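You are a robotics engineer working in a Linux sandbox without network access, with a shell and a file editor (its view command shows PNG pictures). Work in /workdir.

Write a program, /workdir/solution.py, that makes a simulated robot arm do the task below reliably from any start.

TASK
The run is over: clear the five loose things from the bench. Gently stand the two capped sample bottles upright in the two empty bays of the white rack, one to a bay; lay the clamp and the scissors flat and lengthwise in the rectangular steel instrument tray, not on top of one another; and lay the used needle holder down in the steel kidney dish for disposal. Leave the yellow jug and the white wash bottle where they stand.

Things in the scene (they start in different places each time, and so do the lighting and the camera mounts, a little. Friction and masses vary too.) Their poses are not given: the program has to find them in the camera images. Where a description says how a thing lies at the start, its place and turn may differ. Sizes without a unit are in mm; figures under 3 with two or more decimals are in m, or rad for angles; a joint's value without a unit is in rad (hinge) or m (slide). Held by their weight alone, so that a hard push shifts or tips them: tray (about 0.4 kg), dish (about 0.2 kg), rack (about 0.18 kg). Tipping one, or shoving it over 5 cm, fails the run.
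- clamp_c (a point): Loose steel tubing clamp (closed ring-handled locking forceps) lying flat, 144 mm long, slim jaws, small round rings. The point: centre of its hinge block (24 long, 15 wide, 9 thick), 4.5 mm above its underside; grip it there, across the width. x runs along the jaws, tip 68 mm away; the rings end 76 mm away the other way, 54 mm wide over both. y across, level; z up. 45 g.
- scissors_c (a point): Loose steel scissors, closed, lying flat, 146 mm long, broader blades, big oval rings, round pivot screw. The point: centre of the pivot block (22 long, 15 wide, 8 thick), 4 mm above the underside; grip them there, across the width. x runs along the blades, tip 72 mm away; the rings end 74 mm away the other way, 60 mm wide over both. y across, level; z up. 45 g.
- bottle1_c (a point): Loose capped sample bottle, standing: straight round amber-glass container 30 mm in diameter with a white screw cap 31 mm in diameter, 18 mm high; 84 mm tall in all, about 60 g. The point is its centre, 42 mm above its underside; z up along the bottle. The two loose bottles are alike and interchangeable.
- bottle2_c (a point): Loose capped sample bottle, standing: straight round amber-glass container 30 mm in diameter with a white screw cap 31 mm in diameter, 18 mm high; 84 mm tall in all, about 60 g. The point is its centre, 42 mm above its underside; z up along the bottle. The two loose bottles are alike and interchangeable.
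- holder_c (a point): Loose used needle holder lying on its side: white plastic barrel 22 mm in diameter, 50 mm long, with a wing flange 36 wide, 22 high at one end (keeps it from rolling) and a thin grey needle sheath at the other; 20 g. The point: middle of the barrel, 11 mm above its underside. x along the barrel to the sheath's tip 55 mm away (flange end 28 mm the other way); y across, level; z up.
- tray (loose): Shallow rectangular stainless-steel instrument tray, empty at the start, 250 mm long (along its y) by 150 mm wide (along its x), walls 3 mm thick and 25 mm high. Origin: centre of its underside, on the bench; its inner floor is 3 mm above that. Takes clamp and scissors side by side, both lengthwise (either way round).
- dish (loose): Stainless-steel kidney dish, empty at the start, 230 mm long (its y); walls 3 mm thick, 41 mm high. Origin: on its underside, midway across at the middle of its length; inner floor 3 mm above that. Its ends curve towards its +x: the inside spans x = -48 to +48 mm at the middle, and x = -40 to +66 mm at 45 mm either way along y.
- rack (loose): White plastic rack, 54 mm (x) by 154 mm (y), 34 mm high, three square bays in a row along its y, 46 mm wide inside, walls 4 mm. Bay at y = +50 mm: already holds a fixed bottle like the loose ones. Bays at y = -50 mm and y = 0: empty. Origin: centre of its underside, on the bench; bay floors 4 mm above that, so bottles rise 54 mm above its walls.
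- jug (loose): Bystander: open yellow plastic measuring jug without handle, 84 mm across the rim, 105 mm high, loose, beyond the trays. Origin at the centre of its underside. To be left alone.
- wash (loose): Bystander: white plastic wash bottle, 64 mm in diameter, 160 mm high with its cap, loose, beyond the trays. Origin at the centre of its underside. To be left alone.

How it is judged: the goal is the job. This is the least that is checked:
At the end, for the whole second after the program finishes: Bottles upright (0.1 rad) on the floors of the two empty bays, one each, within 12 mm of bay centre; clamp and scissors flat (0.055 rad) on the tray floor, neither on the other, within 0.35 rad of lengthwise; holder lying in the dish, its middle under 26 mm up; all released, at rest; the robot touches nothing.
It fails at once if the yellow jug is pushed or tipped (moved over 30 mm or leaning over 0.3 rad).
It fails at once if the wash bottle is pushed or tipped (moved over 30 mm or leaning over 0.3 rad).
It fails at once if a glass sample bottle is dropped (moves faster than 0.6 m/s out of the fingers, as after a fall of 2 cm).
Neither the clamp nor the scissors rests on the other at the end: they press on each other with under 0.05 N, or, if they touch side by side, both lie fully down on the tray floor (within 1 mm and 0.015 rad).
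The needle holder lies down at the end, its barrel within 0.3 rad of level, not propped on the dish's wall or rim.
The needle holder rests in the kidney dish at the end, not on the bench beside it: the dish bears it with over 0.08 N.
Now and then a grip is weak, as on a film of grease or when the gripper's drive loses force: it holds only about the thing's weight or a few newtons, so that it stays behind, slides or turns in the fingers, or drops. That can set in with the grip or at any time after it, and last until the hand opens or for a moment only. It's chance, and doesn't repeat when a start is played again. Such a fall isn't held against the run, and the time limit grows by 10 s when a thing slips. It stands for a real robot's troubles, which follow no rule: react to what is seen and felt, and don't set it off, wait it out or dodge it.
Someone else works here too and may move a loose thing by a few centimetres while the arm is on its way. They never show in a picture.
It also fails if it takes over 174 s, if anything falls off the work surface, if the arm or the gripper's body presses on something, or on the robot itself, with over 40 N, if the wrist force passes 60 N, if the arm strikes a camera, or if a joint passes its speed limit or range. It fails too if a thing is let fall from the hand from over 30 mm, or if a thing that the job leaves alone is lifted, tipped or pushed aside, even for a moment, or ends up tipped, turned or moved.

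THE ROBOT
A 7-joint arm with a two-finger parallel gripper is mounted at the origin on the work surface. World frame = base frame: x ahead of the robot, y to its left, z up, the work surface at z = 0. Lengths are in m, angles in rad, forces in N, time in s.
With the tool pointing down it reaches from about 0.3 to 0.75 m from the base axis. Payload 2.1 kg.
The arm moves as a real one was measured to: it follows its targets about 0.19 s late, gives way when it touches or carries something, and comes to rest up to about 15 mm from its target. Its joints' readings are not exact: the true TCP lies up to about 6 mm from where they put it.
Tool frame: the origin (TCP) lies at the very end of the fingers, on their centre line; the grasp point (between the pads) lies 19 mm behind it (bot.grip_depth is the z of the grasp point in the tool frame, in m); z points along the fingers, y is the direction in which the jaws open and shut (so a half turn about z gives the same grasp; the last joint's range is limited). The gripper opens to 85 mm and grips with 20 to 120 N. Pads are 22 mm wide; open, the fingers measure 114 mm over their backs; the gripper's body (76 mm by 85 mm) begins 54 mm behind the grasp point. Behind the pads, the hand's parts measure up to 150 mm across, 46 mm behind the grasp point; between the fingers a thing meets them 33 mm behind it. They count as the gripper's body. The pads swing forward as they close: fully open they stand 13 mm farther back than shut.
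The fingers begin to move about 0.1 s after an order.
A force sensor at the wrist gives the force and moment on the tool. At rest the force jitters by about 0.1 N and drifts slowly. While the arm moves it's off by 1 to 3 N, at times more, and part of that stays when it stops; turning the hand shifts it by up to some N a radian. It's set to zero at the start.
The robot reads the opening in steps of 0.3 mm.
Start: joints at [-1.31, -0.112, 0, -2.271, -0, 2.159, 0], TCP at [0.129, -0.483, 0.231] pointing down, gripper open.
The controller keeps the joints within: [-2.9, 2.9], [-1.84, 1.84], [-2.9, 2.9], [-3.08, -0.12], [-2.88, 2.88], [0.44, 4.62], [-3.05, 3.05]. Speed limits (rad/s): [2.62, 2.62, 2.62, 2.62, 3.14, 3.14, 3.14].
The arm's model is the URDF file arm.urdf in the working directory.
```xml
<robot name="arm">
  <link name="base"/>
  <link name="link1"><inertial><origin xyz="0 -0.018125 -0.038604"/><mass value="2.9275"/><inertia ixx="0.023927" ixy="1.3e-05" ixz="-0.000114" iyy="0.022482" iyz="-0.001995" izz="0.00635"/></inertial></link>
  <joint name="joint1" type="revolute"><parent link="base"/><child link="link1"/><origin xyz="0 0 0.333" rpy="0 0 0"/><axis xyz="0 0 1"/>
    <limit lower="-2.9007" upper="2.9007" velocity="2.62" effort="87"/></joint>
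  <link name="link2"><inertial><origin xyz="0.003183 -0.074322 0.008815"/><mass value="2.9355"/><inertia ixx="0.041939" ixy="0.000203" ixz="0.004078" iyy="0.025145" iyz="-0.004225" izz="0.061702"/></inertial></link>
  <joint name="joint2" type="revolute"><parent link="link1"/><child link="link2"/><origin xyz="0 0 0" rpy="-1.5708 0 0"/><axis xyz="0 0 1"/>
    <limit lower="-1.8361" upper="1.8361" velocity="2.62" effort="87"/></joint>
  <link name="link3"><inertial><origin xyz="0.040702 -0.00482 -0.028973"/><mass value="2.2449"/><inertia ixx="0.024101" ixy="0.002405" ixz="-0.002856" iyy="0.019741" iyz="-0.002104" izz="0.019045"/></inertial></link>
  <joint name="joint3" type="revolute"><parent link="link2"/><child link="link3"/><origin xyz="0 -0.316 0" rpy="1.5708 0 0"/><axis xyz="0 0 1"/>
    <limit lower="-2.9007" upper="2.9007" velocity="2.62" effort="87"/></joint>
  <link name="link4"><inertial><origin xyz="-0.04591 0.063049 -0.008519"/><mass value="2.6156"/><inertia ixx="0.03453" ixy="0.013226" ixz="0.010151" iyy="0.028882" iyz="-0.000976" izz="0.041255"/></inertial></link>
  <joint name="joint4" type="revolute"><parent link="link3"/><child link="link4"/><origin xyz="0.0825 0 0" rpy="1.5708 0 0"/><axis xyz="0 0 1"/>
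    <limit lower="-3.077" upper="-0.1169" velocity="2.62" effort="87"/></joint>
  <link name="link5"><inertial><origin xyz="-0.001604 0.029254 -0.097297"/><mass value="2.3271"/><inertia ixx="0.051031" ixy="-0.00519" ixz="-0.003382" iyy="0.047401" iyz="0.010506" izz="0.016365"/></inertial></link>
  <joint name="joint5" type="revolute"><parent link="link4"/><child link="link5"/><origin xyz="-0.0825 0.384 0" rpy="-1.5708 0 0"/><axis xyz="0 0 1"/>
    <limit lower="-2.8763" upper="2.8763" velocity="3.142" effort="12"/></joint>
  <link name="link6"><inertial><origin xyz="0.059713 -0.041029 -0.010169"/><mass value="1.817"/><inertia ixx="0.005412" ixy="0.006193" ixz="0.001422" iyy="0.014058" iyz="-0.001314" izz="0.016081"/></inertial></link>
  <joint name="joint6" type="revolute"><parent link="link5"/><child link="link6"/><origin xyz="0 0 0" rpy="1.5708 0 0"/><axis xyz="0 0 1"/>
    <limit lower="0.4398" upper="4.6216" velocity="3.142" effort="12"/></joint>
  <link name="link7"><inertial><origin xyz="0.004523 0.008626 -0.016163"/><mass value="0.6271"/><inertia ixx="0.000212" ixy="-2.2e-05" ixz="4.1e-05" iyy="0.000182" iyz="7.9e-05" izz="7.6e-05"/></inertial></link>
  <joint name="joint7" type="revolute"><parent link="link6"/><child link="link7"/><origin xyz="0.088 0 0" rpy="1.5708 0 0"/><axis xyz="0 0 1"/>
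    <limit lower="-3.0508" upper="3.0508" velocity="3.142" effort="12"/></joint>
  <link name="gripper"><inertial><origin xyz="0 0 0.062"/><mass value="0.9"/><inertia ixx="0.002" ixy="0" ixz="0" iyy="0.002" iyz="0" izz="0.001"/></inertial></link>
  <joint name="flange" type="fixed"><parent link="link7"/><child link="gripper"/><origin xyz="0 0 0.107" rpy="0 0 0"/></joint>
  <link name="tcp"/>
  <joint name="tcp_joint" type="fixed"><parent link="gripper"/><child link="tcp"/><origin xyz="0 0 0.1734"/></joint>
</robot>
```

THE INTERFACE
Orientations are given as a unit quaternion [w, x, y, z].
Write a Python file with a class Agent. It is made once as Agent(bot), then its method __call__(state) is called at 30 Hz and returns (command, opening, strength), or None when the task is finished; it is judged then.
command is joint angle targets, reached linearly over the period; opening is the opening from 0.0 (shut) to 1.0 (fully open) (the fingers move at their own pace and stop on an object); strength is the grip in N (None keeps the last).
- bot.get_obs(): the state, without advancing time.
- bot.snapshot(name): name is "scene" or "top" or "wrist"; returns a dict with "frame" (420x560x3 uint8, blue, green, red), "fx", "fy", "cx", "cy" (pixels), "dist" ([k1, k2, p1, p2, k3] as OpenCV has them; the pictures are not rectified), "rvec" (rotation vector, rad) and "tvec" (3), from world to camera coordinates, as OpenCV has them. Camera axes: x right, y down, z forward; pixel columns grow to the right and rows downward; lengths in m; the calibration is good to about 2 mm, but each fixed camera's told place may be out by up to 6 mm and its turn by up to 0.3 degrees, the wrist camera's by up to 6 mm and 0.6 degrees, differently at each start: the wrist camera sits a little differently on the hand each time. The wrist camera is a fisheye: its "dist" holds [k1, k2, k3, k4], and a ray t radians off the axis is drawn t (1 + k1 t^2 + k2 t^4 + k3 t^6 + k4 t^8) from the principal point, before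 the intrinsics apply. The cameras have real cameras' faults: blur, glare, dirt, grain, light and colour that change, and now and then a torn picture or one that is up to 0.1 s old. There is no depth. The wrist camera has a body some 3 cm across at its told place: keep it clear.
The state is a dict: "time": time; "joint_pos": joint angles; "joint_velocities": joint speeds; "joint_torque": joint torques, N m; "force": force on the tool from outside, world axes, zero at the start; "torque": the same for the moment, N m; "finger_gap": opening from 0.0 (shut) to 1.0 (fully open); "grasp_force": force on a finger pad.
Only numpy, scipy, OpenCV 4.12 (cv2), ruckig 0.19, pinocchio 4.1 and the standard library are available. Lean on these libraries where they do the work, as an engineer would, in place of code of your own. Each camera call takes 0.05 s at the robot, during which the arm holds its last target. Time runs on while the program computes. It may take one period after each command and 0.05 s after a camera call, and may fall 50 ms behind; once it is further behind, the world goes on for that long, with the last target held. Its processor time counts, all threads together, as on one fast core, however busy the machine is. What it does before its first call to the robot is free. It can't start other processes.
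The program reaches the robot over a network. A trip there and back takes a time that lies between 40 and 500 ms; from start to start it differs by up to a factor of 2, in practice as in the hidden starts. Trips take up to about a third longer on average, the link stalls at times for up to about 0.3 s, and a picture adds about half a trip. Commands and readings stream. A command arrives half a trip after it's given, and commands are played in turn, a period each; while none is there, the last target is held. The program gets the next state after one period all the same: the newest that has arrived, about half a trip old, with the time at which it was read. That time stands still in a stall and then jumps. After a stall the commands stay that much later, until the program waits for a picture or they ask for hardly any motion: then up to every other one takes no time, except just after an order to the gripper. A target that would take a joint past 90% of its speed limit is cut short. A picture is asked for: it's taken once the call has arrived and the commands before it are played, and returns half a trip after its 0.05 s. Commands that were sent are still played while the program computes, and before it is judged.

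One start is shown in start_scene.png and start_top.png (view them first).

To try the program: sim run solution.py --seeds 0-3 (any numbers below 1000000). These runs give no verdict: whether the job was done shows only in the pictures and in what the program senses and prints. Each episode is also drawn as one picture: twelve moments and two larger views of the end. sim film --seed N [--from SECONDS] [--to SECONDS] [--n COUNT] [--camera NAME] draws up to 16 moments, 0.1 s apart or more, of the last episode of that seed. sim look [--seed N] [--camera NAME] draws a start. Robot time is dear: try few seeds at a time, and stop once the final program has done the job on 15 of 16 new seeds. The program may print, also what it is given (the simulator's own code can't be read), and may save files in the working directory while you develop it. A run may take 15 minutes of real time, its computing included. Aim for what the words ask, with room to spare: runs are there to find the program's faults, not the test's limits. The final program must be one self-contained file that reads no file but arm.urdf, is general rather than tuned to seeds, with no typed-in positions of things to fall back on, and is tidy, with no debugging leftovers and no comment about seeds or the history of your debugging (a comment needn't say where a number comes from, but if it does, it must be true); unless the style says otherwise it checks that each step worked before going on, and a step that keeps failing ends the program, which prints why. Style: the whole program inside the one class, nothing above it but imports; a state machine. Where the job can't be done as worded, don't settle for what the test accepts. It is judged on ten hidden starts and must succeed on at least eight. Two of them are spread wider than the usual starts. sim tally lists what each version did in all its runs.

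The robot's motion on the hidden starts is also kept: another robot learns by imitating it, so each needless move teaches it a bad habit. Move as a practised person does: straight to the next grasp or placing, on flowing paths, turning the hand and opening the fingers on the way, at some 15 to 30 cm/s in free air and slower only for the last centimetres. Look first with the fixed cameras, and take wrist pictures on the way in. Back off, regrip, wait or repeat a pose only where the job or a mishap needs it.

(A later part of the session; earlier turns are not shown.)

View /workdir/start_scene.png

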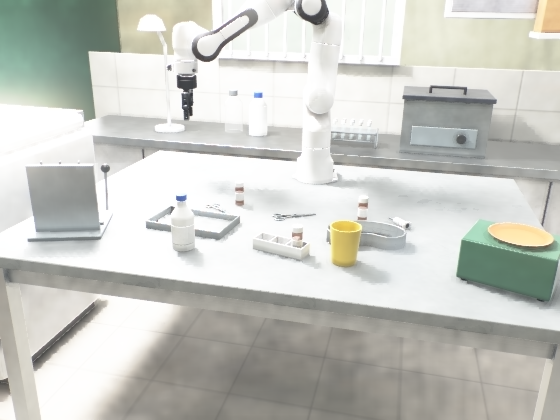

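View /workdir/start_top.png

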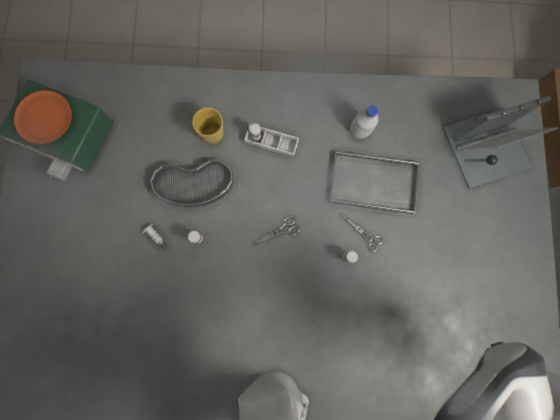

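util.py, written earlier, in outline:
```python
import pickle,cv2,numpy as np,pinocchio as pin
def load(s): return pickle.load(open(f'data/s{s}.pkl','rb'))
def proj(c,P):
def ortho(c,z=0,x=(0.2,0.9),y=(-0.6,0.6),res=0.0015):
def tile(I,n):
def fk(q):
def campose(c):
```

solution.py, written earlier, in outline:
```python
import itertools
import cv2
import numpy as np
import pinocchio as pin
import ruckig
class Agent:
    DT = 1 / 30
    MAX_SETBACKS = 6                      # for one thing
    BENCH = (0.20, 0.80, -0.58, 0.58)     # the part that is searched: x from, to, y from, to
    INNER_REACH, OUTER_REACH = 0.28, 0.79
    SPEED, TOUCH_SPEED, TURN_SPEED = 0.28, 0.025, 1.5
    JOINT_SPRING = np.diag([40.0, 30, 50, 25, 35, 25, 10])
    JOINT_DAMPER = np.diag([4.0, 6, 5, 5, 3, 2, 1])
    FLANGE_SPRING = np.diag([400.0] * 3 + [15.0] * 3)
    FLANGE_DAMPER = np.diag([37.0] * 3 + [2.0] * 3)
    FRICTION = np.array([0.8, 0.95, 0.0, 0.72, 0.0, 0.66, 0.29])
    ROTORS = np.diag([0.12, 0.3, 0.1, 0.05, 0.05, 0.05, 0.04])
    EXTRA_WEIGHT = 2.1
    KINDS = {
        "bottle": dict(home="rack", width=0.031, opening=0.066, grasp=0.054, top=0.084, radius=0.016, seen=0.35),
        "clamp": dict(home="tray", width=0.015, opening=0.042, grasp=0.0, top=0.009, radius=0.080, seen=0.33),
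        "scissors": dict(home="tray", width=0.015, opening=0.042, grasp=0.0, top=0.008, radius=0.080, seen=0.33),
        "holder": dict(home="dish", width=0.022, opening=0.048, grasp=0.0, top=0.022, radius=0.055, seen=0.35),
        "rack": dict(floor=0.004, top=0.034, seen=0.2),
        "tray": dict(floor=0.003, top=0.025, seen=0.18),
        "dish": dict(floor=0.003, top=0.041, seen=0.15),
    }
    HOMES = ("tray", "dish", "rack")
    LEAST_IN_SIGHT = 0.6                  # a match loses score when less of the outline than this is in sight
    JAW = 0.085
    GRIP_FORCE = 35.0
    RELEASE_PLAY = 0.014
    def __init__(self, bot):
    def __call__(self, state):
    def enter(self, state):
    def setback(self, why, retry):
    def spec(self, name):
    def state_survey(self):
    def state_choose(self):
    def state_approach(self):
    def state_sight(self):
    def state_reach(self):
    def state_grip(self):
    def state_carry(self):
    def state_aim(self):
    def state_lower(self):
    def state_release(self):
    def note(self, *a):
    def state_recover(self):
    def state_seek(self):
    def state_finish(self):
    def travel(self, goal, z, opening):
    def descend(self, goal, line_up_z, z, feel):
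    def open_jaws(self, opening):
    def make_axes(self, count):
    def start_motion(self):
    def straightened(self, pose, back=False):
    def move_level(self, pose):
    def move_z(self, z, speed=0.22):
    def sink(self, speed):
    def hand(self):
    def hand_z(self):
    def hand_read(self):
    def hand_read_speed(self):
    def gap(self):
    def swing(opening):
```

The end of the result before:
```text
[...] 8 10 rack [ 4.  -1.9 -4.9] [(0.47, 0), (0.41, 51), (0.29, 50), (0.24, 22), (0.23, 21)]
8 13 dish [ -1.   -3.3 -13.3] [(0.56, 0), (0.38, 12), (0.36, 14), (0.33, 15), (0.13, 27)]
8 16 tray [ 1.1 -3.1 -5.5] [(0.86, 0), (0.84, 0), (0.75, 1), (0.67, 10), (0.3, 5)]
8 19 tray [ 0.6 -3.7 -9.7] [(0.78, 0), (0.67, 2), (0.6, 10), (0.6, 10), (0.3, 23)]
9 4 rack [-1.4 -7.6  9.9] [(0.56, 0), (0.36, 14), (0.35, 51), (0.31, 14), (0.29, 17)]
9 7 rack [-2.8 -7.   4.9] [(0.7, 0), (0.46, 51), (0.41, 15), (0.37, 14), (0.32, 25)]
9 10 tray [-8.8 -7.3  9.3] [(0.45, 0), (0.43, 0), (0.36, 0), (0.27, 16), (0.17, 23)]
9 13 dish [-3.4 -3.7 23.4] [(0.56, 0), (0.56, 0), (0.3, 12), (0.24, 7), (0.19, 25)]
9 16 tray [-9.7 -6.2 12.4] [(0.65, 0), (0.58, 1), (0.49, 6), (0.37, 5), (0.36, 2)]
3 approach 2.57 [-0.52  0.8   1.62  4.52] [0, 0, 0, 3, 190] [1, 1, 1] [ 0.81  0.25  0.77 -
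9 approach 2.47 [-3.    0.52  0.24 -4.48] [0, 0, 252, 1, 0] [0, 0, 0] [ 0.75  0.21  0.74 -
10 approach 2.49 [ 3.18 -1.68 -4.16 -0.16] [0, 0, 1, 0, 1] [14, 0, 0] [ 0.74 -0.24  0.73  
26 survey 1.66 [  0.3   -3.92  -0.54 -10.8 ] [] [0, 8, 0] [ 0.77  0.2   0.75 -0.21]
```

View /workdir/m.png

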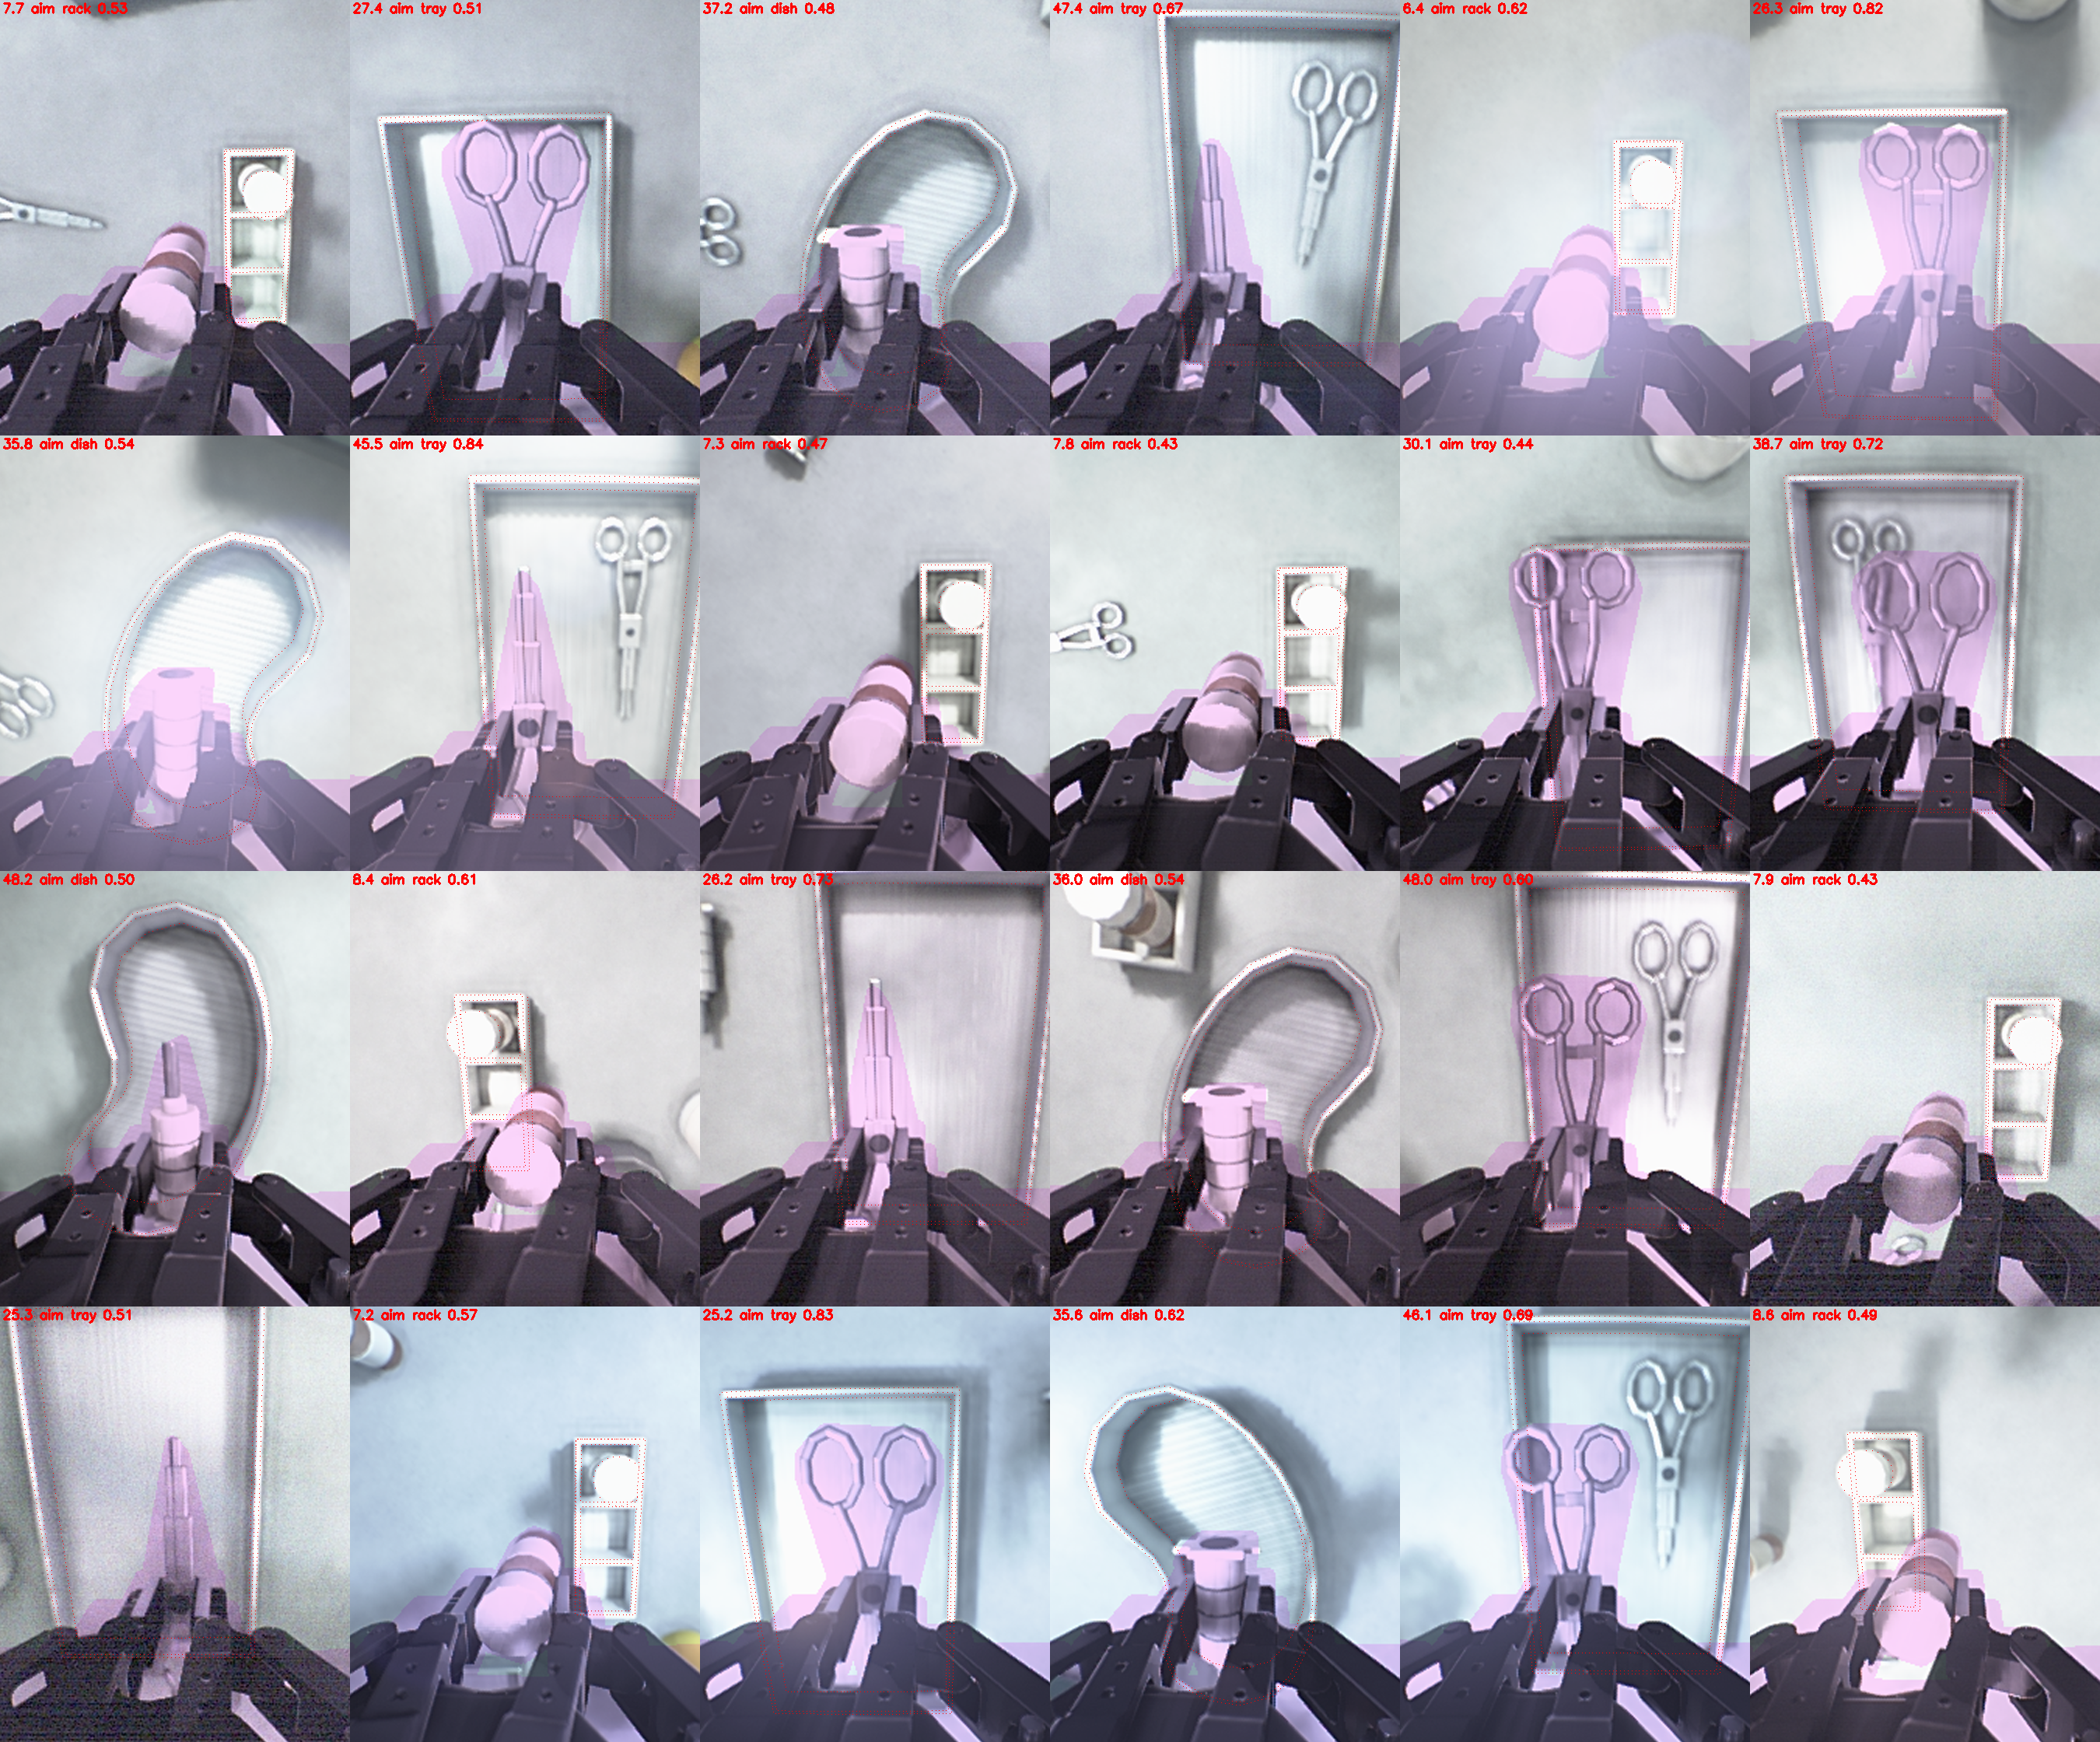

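```bash
cd /workdir; export OMP_NUM_THREADS=1 OPENBLAS_NUM_THREADS=1; cat > t8.py <<'E'
from util import *
import sys
from solution import Agent
np.set_printoptions(precision=2,suppress=True,linewidth=200)
class Bot:
    def __init__(s,d): s.d=d
    def snapshot(s,n): return s.d[n]
    def get_obs(s): return s.d['st']
R=pickle.load(open('R.pkl','rb'));GT=pickle.load(open('GT.pkl','rb'))
out={}
for s in range(28):
    d=load(s); a=Agent(Bot(d)); v=a.picture('top2'); a.find_bystanders(v)
    for k,p in R[s][:3]:
        m=a.search(v,k,a.BENCH,np.arange(-.7,.71,.07),5)[0]
        a.blank_thing(v,k,m[0]); b=a.search(v,k,a.BENCH,np.arange(-.7,.71,.07),3)[0]
        out.setdefault(k,[]).append((round(float(m[1]/b[1]),2),s,round(float(m[1]),2),round(1e3*np.hypot(*(m[0]-p)[:2]))))
    for k,p in R[s][3:6]:
        if k=='holder':
            m=a.search(v,k,a.BENCH,a.yaws_to_try(k),4)[0]; a.blank_thing(v,k,p); b=a.search(v,k,a.BENCH,a.yaws_to_try(k),4)[0]
            out.setdefault(k,[]).append((round(float(m[1]/b[1]),2),s,round(float(m[1]),2),round(1e3*np.hypot(*(m[0]-p)[:2]))))
        a.blank_thing(v,k,[.28,.34,0] if (s==9 and p[0]>.6) else p)
    g=min(max(a.refine(v,k,p)[1] for k in('clamp','scissors')) for p in GT[s])
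    for p in GT[s]: a.blank_thing(v,'scissors',p)
    b=a.search(v,'clamp',a.BENCH,a.yaws_to_try('clamp'),4)[0]
    out.setdefault('i',[]).append((round(float(g/b[1]),2),s,round(float(g),2),b[0]))
for k in out: print(k,sorted(out[k],key=lambda x:x[0])[:6], max(x[3] for x in out[k]) if k!='i' else '')
print(GT[3])
E
python t8.py
```

```text
tray [(1.77, 4, 0.26, 10), (2.23, 6, 0.22, 0), (2.36, 5, 0.31, 0), (2.4, 9, 0.28, 0), (2.43, 10, 0.28, 14), (2.7, 13, 0.32, 0)] 14
dish [(1.35, 26, 0.17, 16), (1.9, 18, 0.21, 1), (1.94, 14, 0.32, 0), (1.96, 3, 0.24, 0), (2.22, 23, 0.34, 1), (2.31, 7, 0.29, 0)] 16
rack [(2.2, 4, 0.3, 1), (2.21, 1, 0.32, 0), (2.23, 5, 0.39, 0), (2.45, 23, 0.31, 0), (2.47, 3, 0.34, 1), (2.74, 20, 0.44, 0)] 1
holder [(1.54, 5, 0.62, 0), (1.6, 22, 0.62, 0), (1.61, 2, 0.61, 0), (1.61, 23, 0.62, 0), (1.65, 21, 0.57, 0), (1.69, 1, 0.6, 0)] 1
i [(0.4, 11, 0.09, array([0.48, 0.51, 4.58])), (0.99, 3, 0.33, array([0.54, 0.31, 4.79])), (1.19, 26, 0.41, array([0.64, 0.09, 4.55])), (1.22, 16, 0.25, array([ 0.57, -0.21,  6.18])), (1.22, 21, 0.35, array([0.47, 0.48, 4.82])), (1.32, 10, 0.31, array([ 0.42, -0.43,  1.38]))] 
[array([ 0.43, -0.39, -1.38]), array([0.37, 0.21, 3.91])]
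```

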